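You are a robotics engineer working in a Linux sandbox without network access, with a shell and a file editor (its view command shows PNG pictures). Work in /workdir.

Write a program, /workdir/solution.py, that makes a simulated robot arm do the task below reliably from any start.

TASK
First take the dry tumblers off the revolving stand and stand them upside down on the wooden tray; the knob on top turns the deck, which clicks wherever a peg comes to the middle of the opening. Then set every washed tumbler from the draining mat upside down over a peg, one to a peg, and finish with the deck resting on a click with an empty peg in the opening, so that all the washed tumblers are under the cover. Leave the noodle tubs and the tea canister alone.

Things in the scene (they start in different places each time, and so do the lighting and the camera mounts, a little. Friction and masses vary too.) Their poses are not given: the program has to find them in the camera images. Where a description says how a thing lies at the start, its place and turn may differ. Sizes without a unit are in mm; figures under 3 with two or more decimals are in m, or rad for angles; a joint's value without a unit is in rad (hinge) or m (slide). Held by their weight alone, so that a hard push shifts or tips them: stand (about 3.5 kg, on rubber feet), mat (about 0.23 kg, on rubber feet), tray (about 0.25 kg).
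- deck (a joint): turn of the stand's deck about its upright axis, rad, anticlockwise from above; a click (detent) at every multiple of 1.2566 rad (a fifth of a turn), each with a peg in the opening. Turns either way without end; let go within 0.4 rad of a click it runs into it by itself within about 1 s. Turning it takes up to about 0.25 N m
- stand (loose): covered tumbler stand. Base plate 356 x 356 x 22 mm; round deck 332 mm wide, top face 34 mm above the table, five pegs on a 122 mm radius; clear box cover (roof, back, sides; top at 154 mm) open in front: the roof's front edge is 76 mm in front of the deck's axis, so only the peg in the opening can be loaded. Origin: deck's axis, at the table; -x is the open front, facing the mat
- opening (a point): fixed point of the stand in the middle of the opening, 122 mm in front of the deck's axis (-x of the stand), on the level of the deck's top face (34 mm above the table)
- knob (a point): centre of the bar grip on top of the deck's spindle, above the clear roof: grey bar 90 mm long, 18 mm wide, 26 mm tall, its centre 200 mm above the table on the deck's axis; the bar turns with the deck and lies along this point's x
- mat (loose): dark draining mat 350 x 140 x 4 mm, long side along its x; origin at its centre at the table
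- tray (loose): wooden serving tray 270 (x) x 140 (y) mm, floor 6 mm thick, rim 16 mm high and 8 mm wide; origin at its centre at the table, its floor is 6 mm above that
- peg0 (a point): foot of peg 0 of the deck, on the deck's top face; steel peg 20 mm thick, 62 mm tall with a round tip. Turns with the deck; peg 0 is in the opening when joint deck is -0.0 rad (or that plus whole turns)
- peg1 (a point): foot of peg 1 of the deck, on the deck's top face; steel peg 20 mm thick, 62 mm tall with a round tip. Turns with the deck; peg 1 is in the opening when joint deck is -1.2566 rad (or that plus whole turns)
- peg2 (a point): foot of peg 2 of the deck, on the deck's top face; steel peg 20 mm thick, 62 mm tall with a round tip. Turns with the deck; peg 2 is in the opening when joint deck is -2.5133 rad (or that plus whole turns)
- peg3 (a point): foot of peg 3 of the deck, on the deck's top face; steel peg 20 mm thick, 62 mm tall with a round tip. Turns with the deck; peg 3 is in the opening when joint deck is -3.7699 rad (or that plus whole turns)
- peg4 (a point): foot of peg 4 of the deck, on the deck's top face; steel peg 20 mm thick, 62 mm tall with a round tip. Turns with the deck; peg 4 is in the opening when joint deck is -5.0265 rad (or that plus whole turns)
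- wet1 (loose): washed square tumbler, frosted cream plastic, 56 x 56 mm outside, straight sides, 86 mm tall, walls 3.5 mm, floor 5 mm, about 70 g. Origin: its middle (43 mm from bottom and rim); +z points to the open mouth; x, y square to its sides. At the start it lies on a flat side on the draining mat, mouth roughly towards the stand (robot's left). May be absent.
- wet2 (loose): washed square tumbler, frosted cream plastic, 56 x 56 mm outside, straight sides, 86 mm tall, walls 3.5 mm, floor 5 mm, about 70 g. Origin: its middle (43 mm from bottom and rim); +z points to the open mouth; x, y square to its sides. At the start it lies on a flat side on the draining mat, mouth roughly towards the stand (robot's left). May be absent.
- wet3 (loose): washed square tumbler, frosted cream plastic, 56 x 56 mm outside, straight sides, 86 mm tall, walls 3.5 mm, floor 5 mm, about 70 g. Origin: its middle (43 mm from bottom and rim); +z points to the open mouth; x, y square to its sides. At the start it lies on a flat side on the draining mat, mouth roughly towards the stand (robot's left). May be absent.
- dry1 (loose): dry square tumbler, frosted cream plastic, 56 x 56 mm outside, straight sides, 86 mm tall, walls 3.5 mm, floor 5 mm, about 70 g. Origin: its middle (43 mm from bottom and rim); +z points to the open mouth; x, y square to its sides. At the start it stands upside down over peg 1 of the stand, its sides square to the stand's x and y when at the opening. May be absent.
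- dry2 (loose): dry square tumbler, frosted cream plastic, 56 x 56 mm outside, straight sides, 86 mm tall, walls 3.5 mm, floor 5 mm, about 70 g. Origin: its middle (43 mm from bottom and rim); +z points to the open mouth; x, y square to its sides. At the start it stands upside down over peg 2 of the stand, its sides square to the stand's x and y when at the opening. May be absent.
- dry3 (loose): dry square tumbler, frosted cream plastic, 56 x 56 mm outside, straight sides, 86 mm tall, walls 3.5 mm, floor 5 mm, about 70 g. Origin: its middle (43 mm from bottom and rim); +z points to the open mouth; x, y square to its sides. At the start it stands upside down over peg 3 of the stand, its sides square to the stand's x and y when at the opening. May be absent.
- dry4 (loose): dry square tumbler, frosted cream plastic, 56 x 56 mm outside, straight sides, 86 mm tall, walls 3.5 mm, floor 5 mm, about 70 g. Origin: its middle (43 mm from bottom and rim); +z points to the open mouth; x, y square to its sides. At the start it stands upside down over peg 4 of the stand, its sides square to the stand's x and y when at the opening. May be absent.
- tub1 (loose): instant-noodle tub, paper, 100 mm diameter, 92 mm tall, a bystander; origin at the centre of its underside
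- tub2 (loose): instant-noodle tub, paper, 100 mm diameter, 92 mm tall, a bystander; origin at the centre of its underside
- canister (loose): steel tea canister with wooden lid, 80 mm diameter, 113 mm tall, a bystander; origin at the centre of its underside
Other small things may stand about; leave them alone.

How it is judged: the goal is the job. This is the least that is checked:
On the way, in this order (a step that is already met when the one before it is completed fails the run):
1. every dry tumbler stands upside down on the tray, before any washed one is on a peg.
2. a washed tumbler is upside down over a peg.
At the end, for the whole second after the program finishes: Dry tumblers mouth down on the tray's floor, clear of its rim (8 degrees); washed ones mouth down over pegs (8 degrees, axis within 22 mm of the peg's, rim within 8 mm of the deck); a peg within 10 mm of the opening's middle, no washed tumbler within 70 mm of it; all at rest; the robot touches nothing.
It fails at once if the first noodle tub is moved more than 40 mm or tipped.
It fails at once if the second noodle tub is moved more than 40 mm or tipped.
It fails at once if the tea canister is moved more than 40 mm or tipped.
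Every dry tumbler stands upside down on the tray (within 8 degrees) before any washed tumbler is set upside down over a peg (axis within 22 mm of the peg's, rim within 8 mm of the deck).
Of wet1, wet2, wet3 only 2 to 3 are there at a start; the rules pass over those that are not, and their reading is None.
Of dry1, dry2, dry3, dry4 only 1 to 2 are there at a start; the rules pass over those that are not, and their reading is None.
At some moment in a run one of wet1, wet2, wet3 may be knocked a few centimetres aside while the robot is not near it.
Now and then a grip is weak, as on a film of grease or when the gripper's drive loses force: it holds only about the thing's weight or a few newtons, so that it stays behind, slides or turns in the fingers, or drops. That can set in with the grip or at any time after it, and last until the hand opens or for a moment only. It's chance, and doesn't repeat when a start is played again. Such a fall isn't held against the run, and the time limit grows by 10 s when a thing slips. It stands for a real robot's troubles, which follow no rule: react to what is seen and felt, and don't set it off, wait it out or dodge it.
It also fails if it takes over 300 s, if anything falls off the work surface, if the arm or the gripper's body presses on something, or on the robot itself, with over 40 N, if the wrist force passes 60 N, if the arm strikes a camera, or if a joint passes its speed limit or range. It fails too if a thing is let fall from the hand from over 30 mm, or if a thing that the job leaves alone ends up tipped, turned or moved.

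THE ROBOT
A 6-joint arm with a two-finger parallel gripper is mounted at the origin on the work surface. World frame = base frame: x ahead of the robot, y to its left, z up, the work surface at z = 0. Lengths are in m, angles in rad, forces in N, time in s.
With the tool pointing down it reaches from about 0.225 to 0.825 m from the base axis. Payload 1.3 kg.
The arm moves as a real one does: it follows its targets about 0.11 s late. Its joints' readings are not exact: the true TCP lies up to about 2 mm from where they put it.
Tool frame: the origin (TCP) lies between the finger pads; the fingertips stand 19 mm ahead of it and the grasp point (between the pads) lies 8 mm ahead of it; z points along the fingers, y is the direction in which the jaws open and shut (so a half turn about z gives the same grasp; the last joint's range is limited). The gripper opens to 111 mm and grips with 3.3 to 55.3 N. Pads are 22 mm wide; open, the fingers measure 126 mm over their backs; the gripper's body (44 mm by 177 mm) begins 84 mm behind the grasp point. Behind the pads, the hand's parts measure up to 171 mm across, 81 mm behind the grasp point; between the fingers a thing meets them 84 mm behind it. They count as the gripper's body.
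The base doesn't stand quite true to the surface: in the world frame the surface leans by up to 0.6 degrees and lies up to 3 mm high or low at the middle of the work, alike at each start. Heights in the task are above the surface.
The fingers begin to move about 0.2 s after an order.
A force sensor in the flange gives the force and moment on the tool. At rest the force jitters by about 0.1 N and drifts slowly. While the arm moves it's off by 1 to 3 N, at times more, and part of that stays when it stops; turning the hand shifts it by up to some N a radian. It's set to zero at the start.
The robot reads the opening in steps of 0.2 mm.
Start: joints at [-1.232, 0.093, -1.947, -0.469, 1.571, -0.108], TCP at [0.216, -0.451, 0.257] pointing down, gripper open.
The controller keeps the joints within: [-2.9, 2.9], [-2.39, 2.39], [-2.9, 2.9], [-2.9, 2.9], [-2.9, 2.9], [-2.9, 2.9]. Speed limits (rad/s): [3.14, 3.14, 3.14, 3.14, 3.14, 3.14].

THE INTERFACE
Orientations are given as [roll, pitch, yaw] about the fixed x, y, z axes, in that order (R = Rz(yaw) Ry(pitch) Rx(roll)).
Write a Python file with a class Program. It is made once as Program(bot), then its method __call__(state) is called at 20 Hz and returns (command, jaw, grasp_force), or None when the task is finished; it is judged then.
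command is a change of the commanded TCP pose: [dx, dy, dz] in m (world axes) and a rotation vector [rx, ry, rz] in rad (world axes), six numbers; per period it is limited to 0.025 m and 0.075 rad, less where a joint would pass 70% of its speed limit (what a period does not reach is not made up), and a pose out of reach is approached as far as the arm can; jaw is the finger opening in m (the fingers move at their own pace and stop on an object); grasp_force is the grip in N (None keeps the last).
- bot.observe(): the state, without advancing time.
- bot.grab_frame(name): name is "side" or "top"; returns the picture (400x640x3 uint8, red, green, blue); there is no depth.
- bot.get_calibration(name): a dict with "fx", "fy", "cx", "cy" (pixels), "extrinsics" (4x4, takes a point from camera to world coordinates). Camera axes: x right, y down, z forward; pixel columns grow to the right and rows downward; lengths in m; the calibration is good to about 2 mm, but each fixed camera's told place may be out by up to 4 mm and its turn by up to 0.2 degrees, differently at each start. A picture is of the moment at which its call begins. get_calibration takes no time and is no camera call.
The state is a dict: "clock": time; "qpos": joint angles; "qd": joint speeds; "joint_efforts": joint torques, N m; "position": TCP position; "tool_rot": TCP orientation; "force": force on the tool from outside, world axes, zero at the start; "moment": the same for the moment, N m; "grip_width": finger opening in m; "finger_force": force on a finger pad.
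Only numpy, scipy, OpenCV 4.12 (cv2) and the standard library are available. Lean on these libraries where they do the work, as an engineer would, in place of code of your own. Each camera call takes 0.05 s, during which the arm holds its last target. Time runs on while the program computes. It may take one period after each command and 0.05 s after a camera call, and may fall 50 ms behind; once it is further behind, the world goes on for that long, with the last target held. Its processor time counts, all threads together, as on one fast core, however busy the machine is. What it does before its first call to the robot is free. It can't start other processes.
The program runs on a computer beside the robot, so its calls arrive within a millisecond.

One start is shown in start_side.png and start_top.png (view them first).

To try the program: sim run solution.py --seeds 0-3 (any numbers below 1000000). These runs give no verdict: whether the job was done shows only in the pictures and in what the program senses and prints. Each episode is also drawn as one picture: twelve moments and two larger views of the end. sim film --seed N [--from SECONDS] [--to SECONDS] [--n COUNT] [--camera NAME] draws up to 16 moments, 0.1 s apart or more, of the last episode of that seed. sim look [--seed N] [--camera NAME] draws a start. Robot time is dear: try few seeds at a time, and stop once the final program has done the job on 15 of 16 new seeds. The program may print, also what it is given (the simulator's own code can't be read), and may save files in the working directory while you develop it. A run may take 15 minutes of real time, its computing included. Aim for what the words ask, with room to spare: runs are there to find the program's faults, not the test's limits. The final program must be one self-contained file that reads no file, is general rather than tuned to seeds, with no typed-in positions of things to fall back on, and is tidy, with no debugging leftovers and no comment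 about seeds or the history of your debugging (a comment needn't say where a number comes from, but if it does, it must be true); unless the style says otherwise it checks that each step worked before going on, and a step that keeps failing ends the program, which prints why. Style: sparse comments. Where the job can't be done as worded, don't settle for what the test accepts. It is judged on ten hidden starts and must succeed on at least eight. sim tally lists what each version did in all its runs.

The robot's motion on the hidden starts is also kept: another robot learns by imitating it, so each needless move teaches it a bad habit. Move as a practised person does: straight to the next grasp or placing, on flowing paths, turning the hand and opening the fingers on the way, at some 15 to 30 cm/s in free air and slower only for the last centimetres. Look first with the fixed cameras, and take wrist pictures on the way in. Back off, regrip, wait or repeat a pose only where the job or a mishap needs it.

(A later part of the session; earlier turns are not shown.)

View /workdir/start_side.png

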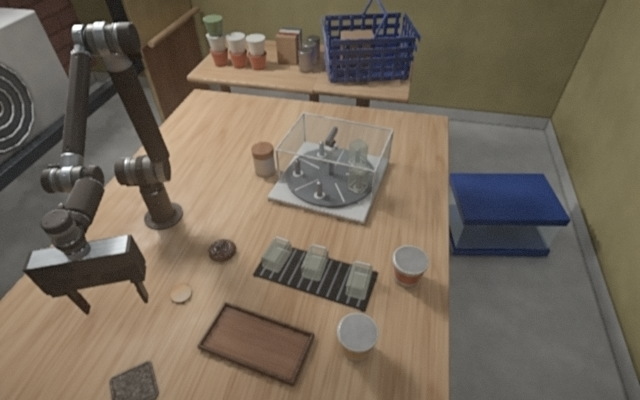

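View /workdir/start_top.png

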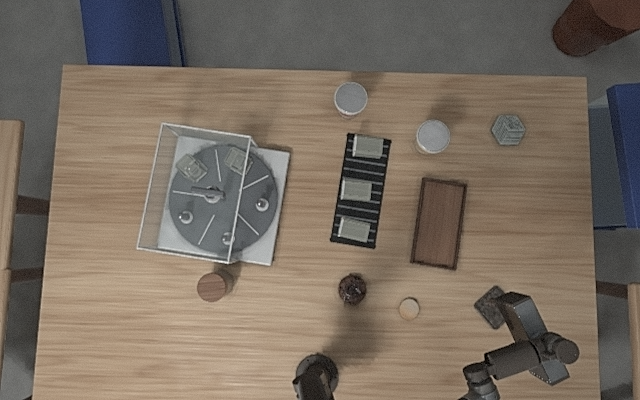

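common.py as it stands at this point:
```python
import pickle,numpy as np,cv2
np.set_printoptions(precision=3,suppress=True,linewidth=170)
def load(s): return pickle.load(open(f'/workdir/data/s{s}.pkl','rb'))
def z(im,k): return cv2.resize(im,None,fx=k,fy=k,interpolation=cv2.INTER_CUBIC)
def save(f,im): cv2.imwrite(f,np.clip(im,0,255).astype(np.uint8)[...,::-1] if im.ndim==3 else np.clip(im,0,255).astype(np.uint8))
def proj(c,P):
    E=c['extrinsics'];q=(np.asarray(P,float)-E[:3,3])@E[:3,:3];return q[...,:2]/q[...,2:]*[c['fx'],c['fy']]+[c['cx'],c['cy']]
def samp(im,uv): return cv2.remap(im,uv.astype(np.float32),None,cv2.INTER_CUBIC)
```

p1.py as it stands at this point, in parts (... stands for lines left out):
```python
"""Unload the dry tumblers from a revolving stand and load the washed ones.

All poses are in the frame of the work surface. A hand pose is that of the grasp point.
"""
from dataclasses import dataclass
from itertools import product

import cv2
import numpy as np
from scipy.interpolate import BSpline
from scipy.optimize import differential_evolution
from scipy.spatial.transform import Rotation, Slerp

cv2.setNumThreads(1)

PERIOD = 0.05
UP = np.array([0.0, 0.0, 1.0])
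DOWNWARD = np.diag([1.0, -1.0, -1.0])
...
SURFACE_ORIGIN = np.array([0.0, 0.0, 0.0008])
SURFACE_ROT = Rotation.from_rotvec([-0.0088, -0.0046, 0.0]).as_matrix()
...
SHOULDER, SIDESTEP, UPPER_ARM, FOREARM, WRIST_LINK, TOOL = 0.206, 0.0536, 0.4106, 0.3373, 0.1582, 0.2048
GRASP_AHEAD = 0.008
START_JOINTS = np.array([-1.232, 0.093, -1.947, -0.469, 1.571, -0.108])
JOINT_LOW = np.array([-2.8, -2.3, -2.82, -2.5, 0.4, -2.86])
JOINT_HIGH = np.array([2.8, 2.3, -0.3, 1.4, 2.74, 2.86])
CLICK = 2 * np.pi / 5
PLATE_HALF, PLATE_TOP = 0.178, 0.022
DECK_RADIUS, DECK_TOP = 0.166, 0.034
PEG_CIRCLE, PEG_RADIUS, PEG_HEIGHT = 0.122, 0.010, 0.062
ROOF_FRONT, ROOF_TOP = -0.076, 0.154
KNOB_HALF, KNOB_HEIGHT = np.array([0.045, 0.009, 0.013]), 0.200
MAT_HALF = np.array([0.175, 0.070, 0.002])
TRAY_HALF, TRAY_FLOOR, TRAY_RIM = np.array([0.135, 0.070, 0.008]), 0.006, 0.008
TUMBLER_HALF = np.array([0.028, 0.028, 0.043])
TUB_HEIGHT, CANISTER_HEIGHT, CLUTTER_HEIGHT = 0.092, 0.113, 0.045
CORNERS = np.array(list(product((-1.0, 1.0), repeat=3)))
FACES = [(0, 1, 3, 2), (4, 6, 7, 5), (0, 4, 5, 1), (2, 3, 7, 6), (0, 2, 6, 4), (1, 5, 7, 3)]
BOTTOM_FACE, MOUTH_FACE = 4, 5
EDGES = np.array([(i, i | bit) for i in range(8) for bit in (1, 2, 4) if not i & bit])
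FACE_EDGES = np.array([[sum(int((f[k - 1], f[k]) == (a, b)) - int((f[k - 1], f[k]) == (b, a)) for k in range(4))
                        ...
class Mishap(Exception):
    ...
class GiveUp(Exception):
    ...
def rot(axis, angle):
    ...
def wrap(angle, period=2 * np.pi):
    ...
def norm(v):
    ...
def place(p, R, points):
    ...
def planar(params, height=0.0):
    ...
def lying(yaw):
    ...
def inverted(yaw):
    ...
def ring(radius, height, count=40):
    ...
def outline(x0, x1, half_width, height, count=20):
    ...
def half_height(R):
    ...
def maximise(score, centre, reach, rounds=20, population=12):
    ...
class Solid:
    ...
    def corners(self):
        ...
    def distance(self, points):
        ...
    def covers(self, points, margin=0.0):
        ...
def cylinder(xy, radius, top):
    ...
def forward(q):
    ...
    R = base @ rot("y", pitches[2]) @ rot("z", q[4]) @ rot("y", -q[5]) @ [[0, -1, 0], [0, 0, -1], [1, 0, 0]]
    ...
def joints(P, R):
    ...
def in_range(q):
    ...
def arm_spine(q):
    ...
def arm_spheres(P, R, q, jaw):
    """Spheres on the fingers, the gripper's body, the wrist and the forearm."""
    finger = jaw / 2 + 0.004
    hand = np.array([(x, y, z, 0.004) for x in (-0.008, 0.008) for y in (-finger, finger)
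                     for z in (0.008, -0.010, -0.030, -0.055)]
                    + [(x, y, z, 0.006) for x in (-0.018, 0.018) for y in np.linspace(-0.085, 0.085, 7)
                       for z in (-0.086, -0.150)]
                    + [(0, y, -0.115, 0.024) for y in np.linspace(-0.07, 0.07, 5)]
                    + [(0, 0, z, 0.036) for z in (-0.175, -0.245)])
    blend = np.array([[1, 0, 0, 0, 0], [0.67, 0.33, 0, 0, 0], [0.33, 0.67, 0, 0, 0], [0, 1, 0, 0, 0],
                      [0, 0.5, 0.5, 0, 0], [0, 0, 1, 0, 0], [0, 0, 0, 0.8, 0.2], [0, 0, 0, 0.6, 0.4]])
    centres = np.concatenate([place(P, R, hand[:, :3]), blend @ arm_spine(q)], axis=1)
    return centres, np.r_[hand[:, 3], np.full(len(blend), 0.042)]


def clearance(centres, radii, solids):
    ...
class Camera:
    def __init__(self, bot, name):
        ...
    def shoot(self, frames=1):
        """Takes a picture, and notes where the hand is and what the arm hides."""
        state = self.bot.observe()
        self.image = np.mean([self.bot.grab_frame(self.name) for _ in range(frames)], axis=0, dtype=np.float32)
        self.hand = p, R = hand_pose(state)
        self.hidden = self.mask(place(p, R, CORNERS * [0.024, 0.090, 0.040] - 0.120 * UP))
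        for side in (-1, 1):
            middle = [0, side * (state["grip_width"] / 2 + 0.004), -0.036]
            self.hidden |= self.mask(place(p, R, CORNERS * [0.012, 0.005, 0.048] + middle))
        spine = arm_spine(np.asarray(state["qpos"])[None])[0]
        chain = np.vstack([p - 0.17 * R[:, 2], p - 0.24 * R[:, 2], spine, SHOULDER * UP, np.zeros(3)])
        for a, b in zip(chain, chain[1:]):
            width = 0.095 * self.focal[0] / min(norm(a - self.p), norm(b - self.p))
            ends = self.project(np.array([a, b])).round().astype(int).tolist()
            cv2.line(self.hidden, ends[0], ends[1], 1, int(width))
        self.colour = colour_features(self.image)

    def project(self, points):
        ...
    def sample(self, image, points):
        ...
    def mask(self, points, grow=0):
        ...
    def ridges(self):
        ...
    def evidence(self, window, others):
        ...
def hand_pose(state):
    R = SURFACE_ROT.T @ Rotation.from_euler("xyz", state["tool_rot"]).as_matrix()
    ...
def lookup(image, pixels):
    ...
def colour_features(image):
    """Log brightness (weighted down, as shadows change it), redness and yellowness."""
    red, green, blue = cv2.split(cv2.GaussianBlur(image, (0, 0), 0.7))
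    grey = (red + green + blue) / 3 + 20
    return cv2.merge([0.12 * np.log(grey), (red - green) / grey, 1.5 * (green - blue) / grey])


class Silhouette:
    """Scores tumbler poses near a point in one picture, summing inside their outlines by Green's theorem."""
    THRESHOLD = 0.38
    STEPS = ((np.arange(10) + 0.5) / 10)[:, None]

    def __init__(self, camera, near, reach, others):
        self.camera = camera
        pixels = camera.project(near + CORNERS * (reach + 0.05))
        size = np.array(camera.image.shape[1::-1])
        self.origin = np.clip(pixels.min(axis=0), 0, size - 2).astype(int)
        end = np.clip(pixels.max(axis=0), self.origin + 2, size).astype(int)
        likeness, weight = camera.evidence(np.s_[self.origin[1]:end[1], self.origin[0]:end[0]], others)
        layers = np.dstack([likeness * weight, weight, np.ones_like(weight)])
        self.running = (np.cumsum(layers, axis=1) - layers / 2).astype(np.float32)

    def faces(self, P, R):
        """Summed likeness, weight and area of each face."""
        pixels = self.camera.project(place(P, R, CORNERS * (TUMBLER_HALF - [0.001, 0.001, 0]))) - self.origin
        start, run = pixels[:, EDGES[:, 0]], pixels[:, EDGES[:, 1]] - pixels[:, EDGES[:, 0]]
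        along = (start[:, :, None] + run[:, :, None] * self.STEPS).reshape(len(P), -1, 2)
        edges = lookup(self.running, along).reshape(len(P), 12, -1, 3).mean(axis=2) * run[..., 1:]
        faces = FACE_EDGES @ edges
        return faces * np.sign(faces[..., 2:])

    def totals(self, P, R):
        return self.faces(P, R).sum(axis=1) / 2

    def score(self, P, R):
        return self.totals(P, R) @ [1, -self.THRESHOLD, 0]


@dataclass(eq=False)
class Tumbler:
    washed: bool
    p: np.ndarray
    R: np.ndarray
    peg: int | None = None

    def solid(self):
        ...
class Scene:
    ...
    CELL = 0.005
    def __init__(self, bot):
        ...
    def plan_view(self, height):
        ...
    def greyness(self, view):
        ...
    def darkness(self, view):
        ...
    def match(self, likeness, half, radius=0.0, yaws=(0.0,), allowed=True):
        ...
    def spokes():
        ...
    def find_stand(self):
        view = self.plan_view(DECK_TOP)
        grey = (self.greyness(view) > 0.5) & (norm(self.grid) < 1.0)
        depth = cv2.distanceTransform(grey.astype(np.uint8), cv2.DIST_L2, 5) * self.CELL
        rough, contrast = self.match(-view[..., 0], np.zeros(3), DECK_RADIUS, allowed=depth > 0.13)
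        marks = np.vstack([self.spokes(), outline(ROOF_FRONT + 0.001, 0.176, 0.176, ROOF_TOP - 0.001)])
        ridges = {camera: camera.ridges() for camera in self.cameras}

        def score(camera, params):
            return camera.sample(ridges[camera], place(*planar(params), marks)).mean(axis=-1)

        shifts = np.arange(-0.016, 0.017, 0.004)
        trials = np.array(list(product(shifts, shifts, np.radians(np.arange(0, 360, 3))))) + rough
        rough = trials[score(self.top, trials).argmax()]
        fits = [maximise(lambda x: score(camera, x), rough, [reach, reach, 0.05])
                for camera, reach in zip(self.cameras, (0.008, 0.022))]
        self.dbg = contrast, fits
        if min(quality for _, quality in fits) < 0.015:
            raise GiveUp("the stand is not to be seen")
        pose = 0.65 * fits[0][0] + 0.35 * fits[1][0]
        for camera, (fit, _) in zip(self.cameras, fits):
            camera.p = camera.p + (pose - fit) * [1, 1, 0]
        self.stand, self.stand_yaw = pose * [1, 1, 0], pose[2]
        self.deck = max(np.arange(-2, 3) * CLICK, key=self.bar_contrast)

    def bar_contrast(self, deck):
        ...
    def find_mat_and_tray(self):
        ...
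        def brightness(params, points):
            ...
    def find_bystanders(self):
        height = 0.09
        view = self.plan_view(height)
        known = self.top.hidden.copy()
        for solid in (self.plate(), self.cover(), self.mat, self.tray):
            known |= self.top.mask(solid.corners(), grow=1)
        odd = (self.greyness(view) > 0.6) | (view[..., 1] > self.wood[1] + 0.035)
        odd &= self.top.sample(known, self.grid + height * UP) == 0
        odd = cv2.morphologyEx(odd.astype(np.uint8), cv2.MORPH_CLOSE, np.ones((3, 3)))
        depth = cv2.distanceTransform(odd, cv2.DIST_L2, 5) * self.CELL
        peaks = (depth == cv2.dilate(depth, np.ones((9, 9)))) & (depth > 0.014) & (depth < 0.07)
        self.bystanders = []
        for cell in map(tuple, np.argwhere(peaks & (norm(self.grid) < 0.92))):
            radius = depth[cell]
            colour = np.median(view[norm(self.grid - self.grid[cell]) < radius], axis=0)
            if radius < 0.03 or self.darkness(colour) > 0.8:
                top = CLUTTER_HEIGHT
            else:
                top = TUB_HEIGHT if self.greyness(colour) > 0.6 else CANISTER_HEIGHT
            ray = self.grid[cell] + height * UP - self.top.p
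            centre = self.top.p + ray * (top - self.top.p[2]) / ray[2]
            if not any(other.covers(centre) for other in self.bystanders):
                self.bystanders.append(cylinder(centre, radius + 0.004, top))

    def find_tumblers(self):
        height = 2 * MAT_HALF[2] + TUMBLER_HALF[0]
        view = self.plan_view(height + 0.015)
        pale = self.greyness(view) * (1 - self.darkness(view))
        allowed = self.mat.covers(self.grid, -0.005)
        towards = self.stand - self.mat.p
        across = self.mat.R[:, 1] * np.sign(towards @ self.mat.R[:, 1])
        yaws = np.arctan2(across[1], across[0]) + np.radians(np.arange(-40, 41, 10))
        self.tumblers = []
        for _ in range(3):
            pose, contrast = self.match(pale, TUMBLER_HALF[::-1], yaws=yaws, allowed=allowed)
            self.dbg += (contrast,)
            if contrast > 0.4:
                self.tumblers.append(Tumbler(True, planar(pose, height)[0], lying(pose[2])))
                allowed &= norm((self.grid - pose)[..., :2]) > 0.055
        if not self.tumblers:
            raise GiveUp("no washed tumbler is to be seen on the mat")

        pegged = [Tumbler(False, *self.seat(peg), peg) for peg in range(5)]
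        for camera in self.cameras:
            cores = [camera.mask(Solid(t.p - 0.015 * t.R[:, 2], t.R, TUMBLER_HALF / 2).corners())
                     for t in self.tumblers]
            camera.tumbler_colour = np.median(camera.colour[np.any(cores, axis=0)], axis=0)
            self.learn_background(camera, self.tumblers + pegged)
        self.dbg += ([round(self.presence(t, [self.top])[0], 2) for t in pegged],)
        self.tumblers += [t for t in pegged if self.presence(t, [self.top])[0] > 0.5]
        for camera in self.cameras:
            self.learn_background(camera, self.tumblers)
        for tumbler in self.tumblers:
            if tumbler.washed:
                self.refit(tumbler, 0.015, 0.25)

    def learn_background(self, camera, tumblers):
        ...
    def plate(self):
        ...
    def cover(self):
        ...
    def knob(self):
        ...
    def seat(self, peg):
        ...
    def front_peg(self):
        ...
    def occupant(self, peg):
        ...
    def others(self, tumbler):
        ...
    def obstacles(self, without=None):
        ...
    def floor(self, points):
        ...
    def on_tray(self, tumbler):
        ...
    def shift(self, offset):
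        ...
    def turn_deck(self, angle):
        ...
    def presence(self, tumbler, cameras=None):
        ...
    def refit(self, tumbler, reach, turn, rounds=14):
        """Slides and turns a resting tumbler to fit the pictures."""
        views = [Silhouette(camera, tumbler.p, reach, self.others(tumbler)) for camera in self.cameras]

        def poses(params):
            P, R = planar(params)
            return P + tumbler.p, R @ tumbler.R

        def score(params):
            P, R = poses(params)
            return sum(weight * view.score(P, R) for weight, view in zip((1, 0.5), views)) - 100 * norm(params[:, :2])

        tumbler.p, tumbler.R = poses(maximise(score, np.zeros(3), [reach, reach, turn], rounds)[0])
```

```bash
cd /workdir; python3 - <<'E'
import re
s=open('p1.py').read()
s=re.sub(r" +self\.dbg.*\n","",s)
s=s.replace("rough, contrast = self.match(-view","rough, _ = self.match(-view")
s=s.replace("self.presence(t, [self.top])[0] > 0.5]","self.presence(t, [self.top])[0] > 0.3]")
s=s.replace("odd = (self.greyness(view) > 0.6) | (view[..., 1] > self.wood[1] + 0.035)","odd = (self.greyness(view) > 0.6) | (self.darkness(view) > 0.9) | (view[..., 1] > self.wood[1] + 0.035)")
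s=s.replace("(x, y, z, 0.006) for x","(x, y, z, 0.010) for x")
s=s.replace("    peg: int | None = None\n","    peg: int | None = None\n    tumbled: bool = False\n")
s=s.replace("from dataclasses import dataclass\n","from collections import Counter, deque\nfrom dataclasses import dataclass, replace\n")
s=s.replace("from scipy.optimize","from scipy.ndimage import gaussian_filter1d, minimum_filter1d\nfrom scipy.optimize")
s=s.replace('''        tumbler.p, tumbler.R = poses(maximise(score, np.zeros(3), [reach, reach, turn], rounds)[0])
''','''        tumbler.p, tumbler.R = poses(maximise(score, np.zeros(3), [reach, reach, turn], rounds)[0])

    def look(self, frames=1):
        for camera in self.cameras:
            camera.shoot(frames)

    def track(self, tumbler):
        """Follows a resting tumbler that may have been nudged; False if it is in view but does not fit."""
        if self.presence(tumbler)[1] < 0.3:
            return True
        if tumbler.peg is not None:
            return self.presence(tumbler)[0] > 0.25
        trial = replace(tumbler)
        self.refit(tumbler, 0.045, 0.7, rounds=18)
        if self.presence(tumbler)[0] > 0.55:
            return True
        tumbler.p, tumbler.R = trial.p, trial.R
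        return False

    def seen_grip(self, tumbler, grip):
        """The grip as the pictures show it; the given one, unless another fits clearly better."""
        views = [Silhouette(camera, camera.hand[0], 0.05, self.others(tumbler)) for camera in self.cameras]

        def score(grips):
            return sum(view.score(*held_pose(*view.camera.hand, grips)) for view in views)

        def steadied(grips):
            return score(grips) - norm((grips - grip) * [8, 300, 300])

        best, value = maximise(steadied, grip, [1.0, 0.04, 0.04], rounds=18)
        change = np.abs(best - grip)
        self.dbg = best - grip, value, score(grip[None])[0]
        clearly_better = value - score(grip[None])[0] > 0.1 * abs(value) + 5
        return best if clearly_better and (change[0] > 0.17 or norm(change[1:]) > 0.009) else grip

    def locate(self, tumbler):
        """Searches the whole table for a tumbler that fell or was knocked over."""
        others, votes = self.others(tumbler), 0
        spots = self.grid[None] + np.array([0.03, 0.05, 0.07, ROOF_TOP + 0.03])[:, None, None, None] * UP
        for camera in self.cameras:
            likeness, weight = camera.evidence(np.s_[:, :], others)
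            votes = votes + camera.sample(cv2.GaussianBlur((likeness * weight).astype(np.float32), (0, 0), 4), spots)
        votes -= 0.3 * norm(spots - tumbler.p)
        votes[-1] -= ~self.cover().covers(self.grid)
        near = spots[np.unravel_index(votes.argmax(), votes.shape)]
        views = [Silhouette(camera, near, 0.04, others) for camera in self.cameras]

        def fit(poses, centre, reach, rounds):
            params, value = maximise(lambda x: sum(view.score(*poses(x)) for view in views), centre, reach, rounds)
            return value, *poses(params)

        def flat(orientation):
            def poses(params):
                P, R = planar(params)[0], orientation(params[..., 2])
                floor = ROOF_TOP if near[2] > ROOF_TOP else self.floor(P)
                return P + (floor + half_height(R))[..., None] * UP, R
            return fit(poses, near * [1, 1, 0], [0.03, 0.03, np.pi / 2], 30)

        def leaning(p, R):
            return fit(lambda x: (p + x[..., :3], Rotation.from_rotvec(x[..., 3:]).as_matrix() @ R),
                       np.zeros(6), [0.02, 0.02, 0.025, 0.7, 0.7, 0.7], 40)

        flats = [flat(lying), flat(inverted)]
        level = max(flats, key=lambda found: found[0])
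        tilted = max((leaning(*found[1:]) for found in flats), key=lambda found: found[0])
        self.dbg = near, [f[0] for f in flats], tilted
        _, tumbler.p, tumbler.R = tilted if level[0] < 0.88 * tilted[0] else level
        if self.mouth_evidence(tumbler, views) < 0:
            tumbler.R = tumbler.R @ DOWNWARD
        tumbler.tumbled = True
        tumbler.peg = next((peg for peg in range(5) if tumbler.R[2, 2] < -0.97
                            and norm(tumbler.p - self.seat(peg)[0]) < 0.022), None)
        return self.presence(tumbler)[0] > 0.4

    @staticmethod
    def mouth_evidence(tumbler, views):
        """Positive if the mouth is at the supposed end: through it one sees one wall, not two."""
        total = 0.0
        for view in views:
            faces = view.faces(tumbler.p[None], tumbler.R[None])[0]
            bottom, mouth = faces[BOTTOM_FACE], faces[MOUTH_FACE]
            total += (bottom[0] / max(bottom[1], 1) - mouth[0] / max(mouth[1], 1)) * min(bottom[1], mouth[1])
        return total

    def find_deck(self):
        """The deck's angle: within a fifth of a turn from its lines, then from where the tumblers are."""
        ridges = {camera: camera.ridges() * (1 - camera.hidden) for camera in self.cameras}
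        angles = np.linspace(-CLICK / 2, CLICK / 2, 72, endpoint=False)
        points = place(self.stand, rot("z", self.stand_yaw + angles), self.spokes())
        off_click = angles[sum(camera.sample(ridges[camera], points).sum(axis=1) for camera in self.cameras).argmax()]
        self.turn_deck(wrap((off_click if abs(off_click) > 0.06 else 0.0) - self.deck, CLICK))
        fits = []
        for step in range(5):
            fits.append(sum(self.presence(t)[0] for t in self.tumblers if t.peg is not None) + 0.05 * (step == 0))
            self.turn_deck(CLICK)
        self.turn_deck(np.argmax(fits) * CLICK)
''')
open('p1.py','w').write(s)
E
cat > p2.py <<'E'


# ---------------------------------------------------------------- planning
# A grip is (angle, x, z): the tumbler's turn about the jaw axis, and its middle in the hand's frame.

TUMBLER_POINTS = np.array(list(product((-1, 0, 1), repeat=3))) * TUMBLER_HALF
QUARTERS = rot("z", np.arange(4) * np.pi / 2)
MAX_TILT = np.radians(63)
FREE_SPEED, TURN_SPEED, JOINT_SPEED, ACCELERATION = 0.29, 1.4, 1.7, 0.8
TOUCH_SPEED, TOUCH_ZONE, TOUCH_BEYOND = 0.025, 0.005, 0.010
CURVE = BSpline.design_matrix(np.linspace(0, 1, 70), [0, 0, 0, 0, 1 / 3, 2 / 3, 1, 1, 1, 1], 3).toarray()


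def grip_offset(R, grip):
    return grip[..., 1:2] * R[..., 0] + grip[..., 2:] * R[..., 2]


def held_pose(p, R, grip):
    return p + grip_offset(R, grip), R @ rot("y", grip[..., 0])


def holding_pose(p, R, grip):
    hand = R @ rot("y", -grip[..., 0])
    return p - grip_offset(hand, grip), hand


def tilt(R):
    return np.arccos(np.clip(-R[..., 2, 2], -1, 1))


def travel_cost(q, other):
    return np.abs(q - other) @ [1.0, 0.5, 0.5, 0.3, 0.5, 0.5]


def crowding(gap):
    return np.where(gap > 0.0, 400 * np.maximum(0.012 - gap, 0), np.inf)


@dataclass
class Stance:
    """A hand pose, with the straight way in to it, the finger opening and the grip it stands for."""
    p: np.ndarray
    R: np.ndarray
    way: np.ndarray
    jaw: float
    grip: np.ndarray | None = None
    cost: float = 0.0


@dataclass
class Path:
    """Hand poses, one per period; the part between left and entering is the curve through free air."""
    P: np.ndarray
    R: np.ndarray
    left: int
    entering: int


def stance_gap(P, R, way, jaw, solids):
    gaps = []
    for share in (0.0, 0.5, 1.0):
        raised = P + share * way
        gaps.append(clearance(*arm_spheres(raised, R, joints(raised, R), jaw), solids))
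    return np.min(gaps, axis=0)


def usable(P, R):
    return (tilt(R) < MAX_TILT) & in_range(joints(P, R)) & in_range(joints(P + 0.07 * UP, R))


def placing_costs(grips, targets, solids):
    """Hand poses and costs for each grip and each target pose, turned about its axis by quarters."""
    P = np.repeat([p for p, _ in targets], 4, axis=0)
    R = np.concatenate([R @ QUARTERS for _, R in targets])
    P, R = holding_pose(P[None], R[None], grips[:, None])
    shape, P, R = P.shape[:2], P.reshape(-1, 3), R.reshape(-1, 3, 3)
    cost, good = np.full(len(P), np.inf), usable(P, R) & (np.abs(R[:, 2, 1]) < 0.1)
    if good.any():
        cost[good] = crowding(stance_gap(P[good], R[good], 0.07 * UP, 0.076, solids)) + 2 * tilt(R[good])**2
    return P.reshape(*shape, 3), R.reshape(*shape, 3, 3), joints(P, R).reshape(*shape, 6), cost.reshape(shape)


def plan_placing(grip, targets, solids, q_now):
    P, R, q, cost = (a[0] for a in placing_costs(grip[None], targets, solids))
    cost = cost + travel_cost(q, q_now)
    best = cost.argmin()
    return Stance(P[best], R[best], 0.03 * UP, 0.076, grip, cost[best]) if np.isfinite(cost[best]) else None


def plan_grasp(tumbler, targets, solids, q_now):
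    """The cheapest grasp from which the tumbler can go straight to one of the targets."""
    options = np.array(list(product(range(4), np.radians(np.arange(-180, 180, 7.5)), (0.004, 0.022))))
    quarter, angle, depth = options.T
    grips = np.c_[angle, depth * np.sin(angle), depth * np.cos(angle)]
    P, R = holding_pose(tumbler.p, tumbler.R @ QUARTERS[quarter.astype(int)], grips)
    good = usable(P, R) & (np.abs(R[:, 2, 1]) < 0.72)
    if not good.any():
        return None
    grips, P, R, depth = grips[good], P[good], R[good], depth[good]
    q = joints(P, R)
    _, _, q_placing, onward = placing_costs(grips, targets, solids)
    onward = (onward + travel_cost(q_placing, q[:, None])).min(axis=1)
    good = np.isfinite(onward)
    if not good.any():
        return None
    cost = (onward + travel_cost(q, q_now) + 2 * tilt(R)**2 + 60 * depth)[good]
    grips, P, R = grips[good], P[good], R[good]
    way = (tumbler.p[2] + half_height(tumbler.R) + 0.028 - P[:, 2:]) * UP
    best = None
    for jaw in (0.088, 0.074, 0.066):
        gap = np.minimum(stance_gap(P, R, way, jaw, solids) + 0.002, jaw / 2 - TUMBLER_HALF[0])
        total = cost + crowding(gap)
        i = total.argmin()
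        if np.isfinite(total[i]) and (best is None or total[i] < best.cost):
            best = Stance(P[i], R[i], way[i], jaw, grips[i], total[i])
        if best and gap[i] > 0.012:
            break
    return best


def timed(P, R, speed, left=0, entering=0):
    """Resamples a path at the control rate, within the limits of speed and acceleration."""
    turns = Rotation.from_matrix(R)
    steps = np.c_[np.diff(P, axis=0), 0.15 * (turns[1:] * turns[:-1].inv()).as_rotvec()]
    length = np.maximum(norm(steps), 1e-9)
    least = np.max([norm(steps[:, :3]) / np.broadcast_to(speed, len(P))[1:], norm(steps[:, 3:]) / 0.15 / TURN_SPEED,
                    np.abs(np.diff(joints(P, R), axis=0)).max(axis=1) / JOINT_SPEED], axis=0)
    limit = length / np.maximum(least, 1e-9)
    bend = norm(np.diff(steps / length[:, None], axis=0)) * 2 / (length[1:] + length[:-1])
    v = np.min([limit[1:], limit[:-1], np.sqrt(1.5 * ACCELERATION / np.maximum(bend, 1e-6))], axis=0)
    v = np.r_[0, gaussian_filter1d(minimum_filter1d(v, 3), 1.0), 0]
    for i in range(1, len(v)):
        v[i] = min(v[i], np.sqrt(v[i - 1]**2 + 2 * ACCELERATION * length[i - 1]))
    for i in range(len(v) - 2, -1, -1):
        v[i] = min(v[i], np.sqrt(v[i + 1]**2 + 2 * ACCELERATION * length[i]))
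    t = np.r_[0, np.cumsum(2 * length / (v[1:] + v[:-1]))]
    clock = np.linspace(0, t[-1], int(t[-1] / PERIOD) + 2)[1:]
    return Path(np.column_stack([np.interp(clock, t, axis) for axis in P.T]), Slerp(t, turns)(clock).as_matrix(),
                *np.searchsorted(clock, t[[left, entering]]))


def line(a, b):
    return np.linspace(a, b, int(norm(b - a) / 0.002) + 2)


def plan_path(p, R, way_out, goal, solids, jaw, grip=None):
    """Straight out, an arc that clears everything while the hand turns, and straight in."""
    a, b = p + way_out, goal.p + goal.way
    swing = Rotation.align_vectors(goal.R[:, 2], R[:, 2])[0]
    twist = Rotation.from_matrix((swing.as_matrix() @ R).T @ goal.R).as_rotvec()[2]
    roll = np.diff(joints(np.array([p, goal.p]), np.array([R, goal.R]))[:, 5])[0]
    twist = roll + wrap(twist - roll)
    handle = min(0.03, 0.01 + 0.15 * norm(b - a))
    best, best_gap = None, -0.015
    for lift, (begin, end) in product((0.0, 0.03, 0.06, 0.10, 0.15, 0.22), ((0.0, 0.92), (0.0, 0.7), (0.3, 0.95))):
        rise_a, rise_b = (point + (handle + 0.25 * lift) * UP for point in (a, b))
        middle = [rise_a + share * (rise_b - rise_a) + lift * UP for share in (0.25, 0.75)]
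        P = CURVE @ np.array([a, rise_a, *middle, rise_b, b])
        run = np.r_[0, np.cumsum(norm(np.diff(P, axis=0)))]
        share = run / run[-1]
        rate = np.clip(np.minimum(share - begin, end - share) / 0.2, 0, 1)[1:] * np.diff(share)
        done = np.r_[0, np.cumsum(rate)] / rate.sum()
        turned = Rotation.from_rotvec(np.outer(done, swing.as_rotvec())).as_matrix() @ R @ rot("z", done * twist)
        q = joints(P, turned)
        if not in_range(q[1:]).all() or np.abs(np.diff(q[:, 5])).max() > 2:
            continue
        some = np.s_[::3]
        centres, radii = arm_spheres(P[some], turned[some], q[some], jaw)
        if grip is not None:
            centres = np.concatenate([centres, place(*held_pose(P[some], turned[some], grip), TUMBLER_POINTS)], axis=1)
            radii = np.r_[radii, np.full(len(TUMBLER_POINTS), 0.002)]
        gap = clearance(centres, radii, solids)
        wanted = np.minimum(np.minimum(gap[0] + 0.1 * run[some], gap[-1] + 0.1 * (run[-1] - run[some])), 0.028)
        spare = (gap - wanted).min()
        if spare > best_gap:
            best, best_gap = (P, turned), spare
        if spare > -0.003:
            break
    if best is None:
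        return None
    out = line(p, a)[:-1] if norm(way_out) > 0 else np.zeros((0, 3))
    beyond = TOUCH_BEYOND if grip is not None else 0.0
    into = line(b, goal.p - beyond * UP)[1:]
    P = np.vstack([out, best[0], into])
    turned = np.concatenate([np.tile(R, (len(out), 1, 1)), best[1], np.tile(goal.R, (len(into), 1, 1))])
    speed = np.full(len(P), FREE_SPEED)
    above = into[:, 2] - goal.p[2]
    speed[-len(into):] = (np.clip(TOUCH_SPEED + 3.5 * (above - TOUCH_ZONE), TOUCH_SPEED, 0.13) if grip is not None
                          else np.minimum(0.06 + 2.5 * above, 0.16))
    return timed(P, turned, speed, len(out), len(P) - len(into) - 1)


# ---------------------------------------------------------------- the job

class Program:
    TUMBLER_FORCE, KNOB_FORCE = 20.0, 35.0
    LOOKOUT = np.array([0.29, 0.0, 0.26])
    TIME_LIMIT, TRIES = 285.0, 4

    def __init__(self, bot):
        self.bot = bot
        self.state = bot.observe()
        p, R = forward(START_JOINTS)
        self.p, self.R = hand_pose({"position": p, "tool_rot": Rotation.from_matrix(R).as_euler("xyz")})
        self.jaw, self.force = self.state["grip_width"], self.TUMBLER_FORCE
        self.forces = deque([self.state["force"]] * 8, maxlen=8)
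        self.way_out = np.zeros(3)
        self.scene = self.held = self.grip = self.lost = None
        self.deck_in_doubt = self.stand_felt = False
        self.steps = self.run()

    def __call__(self, state):
        self.state = state
        self.forces.append(state["force"])
        return next(self.steps, None)

    def run(self):
        failures = Counter()
        try:
            self.scene = Scene(self.bot)
            while self.state["clock"] < self.TIME_LIMIT:
                try:
                    if (yield from self.next_step()):
                        print("Done: dry tumblers on the tray, washed ones under the cover.")
                        return
                except Mishap as mishap:
                    print(f"{self.state['clock']:.1f} s: {mishap}")
                    failures[str(mishap)] += 1
                    if failures[str(mishap)] > self.TRIES:
                        raise GiveUp(f"{mishap}, again and again") from None
                    yield from self.recover()
            raise GiveUp("out of time")
        except GiveUp as reason:
            print(f"Stopped: {reason}.")

    def next_step(self):
        """Does the next thing that the scene calls for; True once the job is seen to be done."""
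        scene = self.scene
        front = scene.front_peg()
        dry = [t for t in scene.tumblers if not t.washed and not scene.on_tray(t)]
        loose = [t for t in dry or [t for t in scene.tumblers if t.washed] if t.peg is None]
        in_the_way = [t for t in loose if scene.plate().covers(t.p, 0.02)]
        off_click = abs(wrap(scene.deck, CLICK)) > 0.05
        if self.held:
            yield from self.set_down()
        elif in_the_way or (dry and loose):
            yield from self.pick_up(in_the_way or loose)
        elif dry and (off_click or scene.occupant(front) not in dry):
            yield from self.turn_to([t.peg for t in dry])
        elif dry:
            yield from self.pick_up([scene.occupant(front)])
        elif off_click or scene.occupant(front):
            yield from self.turn_to([peg for peg in range(5) if not scene.occupant(peg)])
        elif loose:
            yield from self.pick_up(loose)
        else:
            yield from self.finish()
            return True
        return False

    # -- moving

    def command(self, p, R):
        turn = Rotation.from_matrix(R @ self.R.T).as_rotvec()
        shift = p - self.p - GRASP_AHEAD * (R[:, 2] - self.R[:, 2])
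        self.p, self.R = p, R
        return np.r_[SURFACE_ROT @ shift, SURFACE_ROT @ turn], self.jaw, self.force

    def wait(self, seconds, until=lambda: False):
        for _ in range(round(seconds / PERIOD)):
            if until():
                return
            yield self.command(self.p, self.R)

    def joints_now(self):
        return joints(self.p[None], self.R[None])[0]

    def jolt(self):
        """The change of force over the last moments, which the sensor's slow drift does not reach."""
        return self.forces[-1] - np.median(list(self.forces)[:5], axis=0)

    def ease_off(self):
        """Takes the target back to where the arm is, so that it stops pressing."""
        p, _ = hand_pose(self.state)
        yield self.command(self.p + np.clip(p - self.p, -0.014, 0.014), self.R)

    def path_to(self, goal, without=None):
        jaw = self.jaw if self.held is None else 2 * TUMBLER_HALF[0]
        path = plan_path(self.p, self.R, self.way_out, goal, self.scene.obstacles(without), jaw, self.grip)
        if path is None:
            raise GiveUp("there is no free way for the arm")
        return path

    def follow(self, path, goal, recheck=None, lead=0):
        """Runs a path; True unless recheck, which gets pictures taken on the way in, calls it off."""
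        check_at = max(path.entering - lead, 3)
        for i, (p, R) in enumerate(zip(path.P, path.R)):
            if i == path.left:
                self.way_out = np.zeros(3)
                if not self.held:
                    self.jaw = goal.jaw
            if recheck and i == check_at - 3:
                self.scene.side.shoot()
            if recheck and i == check_at:
                self.scene.top.shoot()
                if not recheck():
                    return False
            if i > path.entering:
                self.way_out = goal.p + goal.way - self.p
            yield self.command(p, R)
            if self.held and self.state["grip_width"] < 0.045:
                self.lose_hold()
            if self.held and i > path.entering + 2 and self.jolt()[2] > 3.5:
                yield from self.ease_off()
                return True
            if norm(self.jolt()) > 12:
                yield from self.ease_off()
                raise Mishap("the hand bumped into something")
        return True

    def lose_hold(self):
        self.lost, self.held, self.grip = self.held, None, None
        raise Mishap("the tumbler is not between the fingers")

    def open_fingers(self, jaw, way_out):
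        self.jaw, self.way_out = jaw, way_out
        yield self.command(self.p, self.R)

    def fingers_clear(self):
        return self.wait(1.5, until=lambda: self.state["grip_width"] > self.jaw - 0.012)

    def gripping(self):
        return self.state["finger_force"] > 0.5 * self.force or self.state["grip_width"] < 0.01

    # -- the knob

    def turn_to(self, pegs):
        """Turns the handiest of these pegs into the opening."""
        scene, options = self.scene, []
        knob = scene.knob().p + 0.003 * UP
        for peg, flip in product(pegs, (0, np.pi)):
            angle = wrap(-peg * CLICK - scene.deck)
            sweep = inverted(scene.stand_yaw + scene.deck + flip + np.linspace(0, angle, 40))
            q = joints(np.tile(knob, (40, 1)), sweep)
            if in_range(q).all() and np.abs(np.diff(q[:, 5])).max() < 1:
                options.append((10 * abs(angle) + travel_cost(q[0], self.joints_now()) + 0.3 * abs(q[-1, 5]),
                                angle, sweep))
        if not options:
            raise GiveUp("the knob is out of reach")
        _, angle, sweep = min(options, key=lambda option: option[0])
        goal = Stance(knob, sweep[0], 0.035 * UP, 0.054)
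        path = self.path_to(goal)
        yield from self.fingers_clear()
        yield from self.follow(path, goal)

        self.jaw, self.force = 0.0, self.KNOB_FORCE
        yield self.command(self.p, self.R)
        scene.look()
        if not all(scene.track(t) for t in scene.tumblers if t.peg is not None):
            yield from self.open_fingers(goal.jaw, goal.way)
            raise Mishap("a tumbler is not on its peg")
        for _ in range(12):
            if self.gripping():
                break
            yield self.give_way(self.R)
        if not 0.014 < self.state["grip_width"] < 0.026:
            self.deck_in_doubt = True
            yield from self.open_fingers(goal.jaw, goal.way)
            raise Mishap("the fingers missed the knob")

        felt = []
        for R in timed(np.tile(knob, (40, 1)), sweep, FREE_SPEED).R:
            yield self.give_way(R)
            felt.append(hand_pose(self.state))
            if self.state["grip_width"] > 0.027 or norm(self.jolt()) > 25:
                scene.turn_deck(Rotation.from_matrix(felt[-1][1] @ sweep[0].T).as_rotvec()[2])
                self.deck_in_doubt = True
                yield from self.open_fingers(0.1, goal.way)
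                raise Mishap("the knob did not follow the hand")
        yield from self.open_fingers(goal.jaw, goal.way)
        scene.turn_deck(angle)
        self.centre_stand(felt)
        scene.look()
        self.check_scene()

    def give_way(self, R):
        """Turns to R while yielding sideways, so that the hand finds the knob's true axis."""
        p, _ = hand_pose(self.state)
        return self.command(self.p + 0.3 * (p - self.p) * [1, 1, 0], R)

    def centre_stand(self, felt):
        """The bar's centre line passes through the axis at every angle of the turn."""
        across = np.array([R[:2, 1] for _, R in felt])
        misses = np.array([(p - self.scene.stand)[:2] @ R[:2, 1] for p, R in felt])
        offset = np.r_[np.linalg.solve(across.T @ across + 0.5 * np.eye(2), across.T @ misses), 0]
        self.dbg = offset
        self.scene.shift(offset / 2 if self.stand_felt else offset)
        self.stand_felt = True

    # -- the tumblers

    def targets(self, tumbler):
        """Poses in which this tumbler's part of the job is done."""
        scene = self.scene
        if tumbler.washed:
            return [scene.seat(scene.front_peg())]
        R = scene.tray.R @ DOWNWARD
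        for places in ((-0.06, 0.06), (-0.08, -0.03, 0.0, 0.03, 0.08)):
            spots = [scene.tray.p * [1, 1, 0] + scene.tray.R @ [x, 0, TRAY_FLOOR + TUMBLER_HALF[2]] for x in places]
            spots = [p for p in spots if all(other.distance(p) > 0.055 for other in scene.others(tumbler))]
            if spots:
                return [(p, R) for p in spots]
        raise GiveUp("there is no room on the tray")

    def resting_places(self, tumbler, near):
        """Free, level places to put a tumbler down, from which a new grasp takes it to its target."""
        scene = self.scene
        solids = scene.obstacles(tumbler)
        tall = [s for s in solids if s is not scene.mat]
        spots = scene.grid[::6, ::6].reshape(-1, 3)
        spots = spots[(np.abs(norm(spots) - 0.52) < 0.16) & (spots[:, 0] > 0.33)]
        for p in spots[np.argsort(norm(spots - near))]:
            for R in (lying(np.arctan2(p[1], p[0]) + np.pi / 2), inverted(scene.stand_yaw)):
                footprint = place(p, R, TUMBLER_POINTS * 1.15)
                floor = scene.floor(footprint)
                if np.ptp(floor) > 0.005 or any(s.covers(footprint, 0.025).any() for s in tall):
                    continue
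                resting = replace(tumbler, p=p + (floor.max() + half_height(R)) * UP, R=R)
                if plan_grasp(resting, self.targets(tumbler), solids, self.joints_now()):
                    yield [(resting.p, resting.R)]

    def choose_grasp(self, tumblers):
        scene, q = self.scene, self.joints_now()
        plans = [(plan_grasp(t, self.targets(t), scene.obstacles(t), q), t) for t in tumblers]
        plans = [plan for plan in plans if plan[0]]
        if plans:
            return min(plans, key=lambda plan: plan[0].cost)
        for tumbler in tumblers:
            for resting in islice(self.resting_places(tumbler, tumbler.p), 20):
                if grasp := plan_grasp(tumbler, resting, scene.obstacles(tumbler), q):
                    return grasp, tumbler
        raise GiveUp("a tumbler lies where the fingers cannot get at it")

    def pick_up(self, tumblers):
        scene = self.scene
        grasp, tumbler = self.choose_grasp(tumblers)
        planned = replace(tumbler)

        def still_there():
            if not scene.track(tumbler):
                raise Mishap("the tumbler is no longer where it was")
            return norm(tumbler.p - planned.p) < 0.008 and abs(tumbler.R[:, 2] @ planned.R[:, 2]) > 0.98

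        path = self.path_to(grasp)
        yield from self.fingers_clear()
        if not (yield from self.follow(path, grasp, still_there if tumbler.peg is None else None, lead=7)):
            print(f"{self.state['clock']:.1f} s: the tumbler has moved; aiming again")
            return
        self.jaw, self.force = 0.0, self.TUMBLER_FORCE
        self.held, self.grip = tumbler, grasp.grip
        on_deck = scene.plate().covers(tumbler.p)
        self.way_out = (DECK_TOP + PEG_HEIGHT + 0.016 - tumbler.p[2] + half_height(tumbler.R) if on_deck else 0.02) * UP
        yield self.command(self.p, self.R)
        yield from self.set_down(closing=grasp)

    def choose_placing(self):
        scene, tumbler, q = self.scene, self.held, self.joints_now()
        for targets in chain([self.targets(tumbler)], islice(self.resting_places(tumbler, self.p), 30)):
            if placing := plan_placing(self.grip, targets, scene.obstacles(tumbler), q):
                if scene.plate().covers(placing.p):
                    placing.way = (PEG_HEIGHT + 0.014) * UP
                return placing
        raise GiveUp("there is nowhere to put the tumbler")

    def set_down(self, closing=None):
        """Carries the held tumbler to its target; the way there is planned while the fingers close."""
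        scene, tumbler = self.scene, self.held
        placing = self.choose_placing()
        path = self.path_to(placing, without=tumbler)
        if closing:
            yield from self.wait(0.8, until=self.gripping)
            if not 0.050 < self.state["grip_width"] < 0.062:
                self.lost, self.held, self.grip = tumbler, None, None
                yield from self.open_fingers(0.1, closing.way)
                raise Mishap("the fingers did not close on the tumbler's sides")

        def grip_unchanged():
            self.grip = scene.seen_grip(tumbler, self.grip)
            if tumbler.washed and any(not t.washed and scene.presence(t)[0] < 0.4 < scene.presence(t)[1]
                                      for t in scene.tumblers):
                raise Mishap("a dry tumbler is not standing on the tray")
            return self.grip is placing.grip

        if not (yield from self.follow(path, placing, grip_unchanged)):
            raise Mishap("the tumbler has shifted in the fingers")
        p, R = held_pose(self.p, self.R, self.grip)
        short = self.p[2] - placing.p[2]
        self.dbg = short
        if short > 0.022:
            if tumbler.tumbled and abs(short - PEG_HEIGHT) < 0.012:
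                self.grip, tumbler.tumbled = self.grip + [np.pi, 0, 0], False
            raise Mishap("the tumbler met something on its way down")
        tumbler.p, tumbler.R = p - short * UP, R
        tumbler.peg = scene.front_peg() if scene.plate().covers(p) else None
        self.held = self.grip = None
        yield from self.open_fingers(placing.jaw, (tumbler.p[2] + half_height(R) + 0.024 - self.p[2]) * UP)

    # -- checking and recovering

    def check_scene(self):
        if not all([self.scene.track(t) for t in self.scene.tumblers if t is not self.held]):
            raise Mishap("a tumbler is not where it should be")

    def back_out(self):
        yield from self.fingers_clear() if not self.held else ()
        if norm(self.way_out) > 0.003:
            P = line(self.p, self.p + self.way_out)
            for p in timed(P, np.tile(self.R, (len(P), 1, 1)), 0.15).P:
                yield self.command(p, self.R)
        self.way_out = np.zeros(3)

    def recover(self):
        """Frees the hand and brings the picture of the scene up to date."""
        scene = self.scene
        if self.lost:
            self.jaw = max(self.jaw, 0.088)
        yield from self.back_out()
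        yield from self.wait(1.0 if self.deck_in_doubt else 0.3)
        scene.look()
        if self.held:
            self.grip = scene.seen_grip(self.held, self.grip)
            return
        lost, self.lost = self.lost, None
        if self.deck_in_doubt:
            scene.find_deck()
            self.deck_in_doubt = False
        if all([scene.track(t) for t in scene.tumblers]) and (not lost or scene.presence(lost)[1] > 0.3):
            return
        lookout = Stance(self.LOOKOUT, inverted(0.0), 0.005 * UP, 0.088)
        try:
            yield from self.follow(self.path_to(lookout), lookout)
        except Mishap as mishap:
            raise GiveUp(f"{mishap} while drawing back") from None
        self.way_out = np.zeros(3)
        yield from self.wait(0.2)
        scene.look(frames=2)
        scene.find_deck()
        missing = [t for t in scene.tumblers if t is not lost and not scene.track(t)] + [lost] * bool(lost)
        scene.tumblers = [t for t in scene.tumblers if t not in missing]
        for tumbler in missing:
            if not scene.locate(tumbler):
                raise GiveUp("a tumbler cannot be found")
            scene.tumblers.append(tumbler)

    def finish(self):
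        yield from self.back_out()
        scene = self.scene
        scene.look()
        deck = scene.deck
        scene.find_deck()
        if abs(wrap(scene.deck - deck)) > 0.05:
            raise Mishap("the deck is not on its click")
        self.check_scene()
        if not all(t.washed or scene.on_tray(t) for t in scene.tumblers):
            raise Mishap("a dry tumbler is not clear of the tray's rim")
E
sed -i 's/from itertools import product/from itertools import chain, islice, product/; s/chain = np.vstack/bones = np.vstack/; s/zip(chain, chain\[1:\])/zip(bones, bones[1:])/' p1.py
cat p1.py p2.py > solution.py
cat > devtail.py <<'E'

# ---- development logging
import pickle as _pk, os as _os, time as _tm
np.set_printoptions(precision=3,suppress=True,linewidth=200)
_L={'log':[],'shots':[],'ev':[]}
def _wrap(cls,name,after):
    f=getattr(cls,name)
    def g(self,*a,**k):
        t=_tm.process_time(); r=f(self,*a,**k); after(self,a,r,_tm.process_time()-t); return r
    setattr(cls,name,g)
def _pr(*a): print('  %.1f'%_L['prog'].state['clock'],*a)
def _shot(c,a,r,t):
    P=_L['prog']; sc=P.scene
    _L['shots'].append(dict(name=c.name,img=c.image.round().astype(np.uint8),st=c.bot.observe(),p=c.p.copy(),grip=P.grip,tum=[(t.washed,t.p,t.R,t.peg,t is P.held) for t in sc.tumblers] if sc else None,deck=sc.deck if sc else 0,stand=sc.stand if sc else None))
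_wrap(Camera,'shoot',_shot)
_V=int(_os.environ.get('V',VERBOSE))
_wrap(Scene,'seen_grip',lambda s,a,r,t:_pr('grip',a[1],'->',r-a[1],getattr(s,'dbg',''),'%.0fms'%(t*1e3)))
_wrap(Scene,'locate',lambda s,a,r,t:_pr('locate',r,a[0].p,a[0].R[:,2],a[0].peg,np.array(s.presence(a[0])),getattr(s,'dbg',''),'%.0fms'%(t*1e3)))
_wrap(Scene,'shift',lambda s,a,r,t:_pr('shift',a[0]*1e3))
if _V:
    _wrap(Scene,'track',lambda s,a,r,t:_pr('track',r,a[0].washed,a[0].peg,a[0].p,np.array(s.presence(a[0])),'%.0fms'%(t*1e3)))
    _wrap(Program,'choose_grasp',lambda s,a,r,t:_pr('grasp',r[0].p,np.degrees(r[0].grip[0]).round(),r[0].jaw,round(r[0].cost,1),'%.0fms'%(t*1e3)))
    _wrap(Program,'path_to',lambda s,a,r,t:_pr('path',a[0].p,len(r.P)/20,'zmax %.3f'%r.P[:,2].max(),'%.0fms'%(t*1e3)))
_P=Program
class Program(_P):
    def __init__(s,bot):
        _L['prog']=s; _L['cal']={n:bot.get_calibration(n) for n in('top','side')}; super().__init__(bot)
    def choose_placing(s):
        s._pl=super().choose_placing(); return s._pl
    def open_fingers(s,jaw,way):
        if s.force==s.TUMBLER_FORCE and hasattr(s,'_pl'): _pr('release short %.1f'%((s.p[2]-s._pl.p[2])*1e3))
        return super().open_fingers(jaw,way)
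    def __call__(s,st):
        try: r=super().__call__(st)
        except Exception:
            import traceback; print(traceback.format_exc()); r=None
        _L['log'].append((st,s.p,s.R,s.jaw))
        if r is not None and 'SABOTAGE' in globals(): r=SABOTAGE(s,r)
        if r is None:
            f='/workdir/data/r_%d.pkl'%_os.getpid(); _pk.dump({k:v for k,v in _L.items() if k!='prog'},open(f,'wb')); print(f)
        return r
E
cat > dev.sh <<'E'
#!/bin/bash
# dev.sh seeds verbose [extra]
cd /workdir; (cat solution.py; echo "VERBOSE=${2:-0}"; cat devtail.py; [ -n "$3" ] && cat $3) > dev.py
sim run dev.py --seeds $1 > log.txt 2>&1; cat log.txt
python3 - <<'P'
import re,os
for b in re.split(r'(?m)^(?=seed \d+: )',open('log.txt').read()):
    m=re.match(r'seed (\d+)',b); f=re.search(r'/workdir/data/r_\d+.pkl',b)
    if m and f and os.path.exists(f[0]): os.rename(f[0],f'data/run{m[1]}.pkl')
P
E
chmod +x dev.sh
cat > mock.py <<'E'
# kinematic dry run of the planner with the saved first pictures
import sys,time
from common import load
import solution as S
from solution import *
np.set_printoptions(precision=3,suppress=True,linewidth=200)
class Bot:
    def __init__(s,d): s.d=d;s.i=0;s.st=dict(d['state'])
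    def get_calibration(s,n): return s.d[n+'_cal']
    def observe(s): return s.st
    def grab_frame(s,n): s.i+=1;return s.d[n][s.i%4]
Scene.track=lambda s,t:True
Scene.seen_grip=lambda s,t,g:g
Scene.find_deck=lambda s:None
_pres=Scene.presence
def play(seed,edit=None,verbose=False):
    Scene.presence=_pres
    b=Bot(load(seed));P=Program(b);n=0;Q=[];mx=0;tr=[]
    while True:
        r=P(b.st)
        if n==0: Scene.presence=lambda s,t,c=None:(.9,1)
        if r is None:break
        n+=1;mx=np.maximum(mx,[norm(r[0][:3]),norm(r[0][3:])])
        R=SURFACE_ROT@P.R;p=SURFACE_ROT@(P.p-.008*P.R[:,2])+SURFACE_ORIGIN
        w=r[1] if r[1]>0 else (.056 if P.held else .018)
        q=joints(P.p[None],P.R[None])[0];Q.append(q);tr.append(P.p)
        b.st=dict(b.st,position=p,tool_rot=Rotation.from_matrix(R).as_euler('xyz'),grip_width=w,finger_force=30*(r[1]==0),clock=n/20,qpos=q)
    Q=np.array(Q);print(seed,n/20,mx,np.abs(np.diff(Q,axis=0)).max(0)*20,Q.min(0),Q.max(0))
    return np.array(tr)
if __name__=='__main__':
    for s in range(12): play(s)
E
python3 mock.py
```

```text
Traceback (most recent call last):
  File "/workdir/mock.py", line 31, in <module>
    for s in range(12): play(s)
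                        ~~~~^^^
  File "/workdir/mock.py", line 20, in play
    r=P(b.st)
  File "/workdir/solution.py", line 899, in __call__
    return next(self.steps, None)
  File "/workdir/solution.py", line 907, in run
    if (yield from self.next_step()):
        ^^^^^^^^^^^^^^^^^^^^^^^^^^^
  File "/workdir/solution.py", line 935, in next_step
    yield from self.pick_up([scene.occupant(front)])
  File "/workdir/solution.py", line 1130, in pick_up
    grasp, tumbler = self.choose_grasp(tumblers)
                     ~~~~~~~~~~~~~~~~~^^^^^^^^^^
  File "/workdir/solution.py", line 1118, in choose_grasp
    plans = [(plan_grasp(t, self.targets(t), scene.obstacles(t), q), t) for t in tumblers]
              ~~~~~~~~~~^^^^^^^^^^^^^^^^^^^^^^^^^^^^^^^^^^^^^^^^^^^
  File "/workdir/solution.py", line 785, in plan_grasp
    _, _, q_placing, onward = placing_costs(grips, targets, solids)
                              ~~~~~~~~~~~~~^^^^^^^^^^^^^^^^^^^^^^^^
  File "/workdir/solution.py", line 759, in placing_costs
    P, R = holding_pose(P[None], R[None], grips[:, None])
           ~~~~~~~~~~~~^^^^^^^^^^^^^^^^^^^^^^^^^^^^^^^^^^
  File "/workdir/solution.py", line 707, in holding_pose
    hand = R @ rot("y", -grip[..., 0])
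               ~~~^^^^^^^^^^^^^^^^^^^^
  File "/workdir/solution.py", line 63, in rot
    return Rotation.from_rotvec(np.multiply.outer(angle, np.eye(3)["xyz".index(axis)])).as_matrix()
           ~~~~~~~~~~~~~~~~~~~~^^^^^^^^^^^^^^^^^^^^^^^^^^^^^^^^^^^^^^^^^^^^^^^^^^^^^^^^
  File "scipy/spatial/transform/_rotation.pyx", line 1280, in scipy.spatial.transform._rotation.Rotation.from_rotvec
ValueError: Expected `rot_vec` to have shape (3,) or (N, 3), got (130, 1, 3)
```

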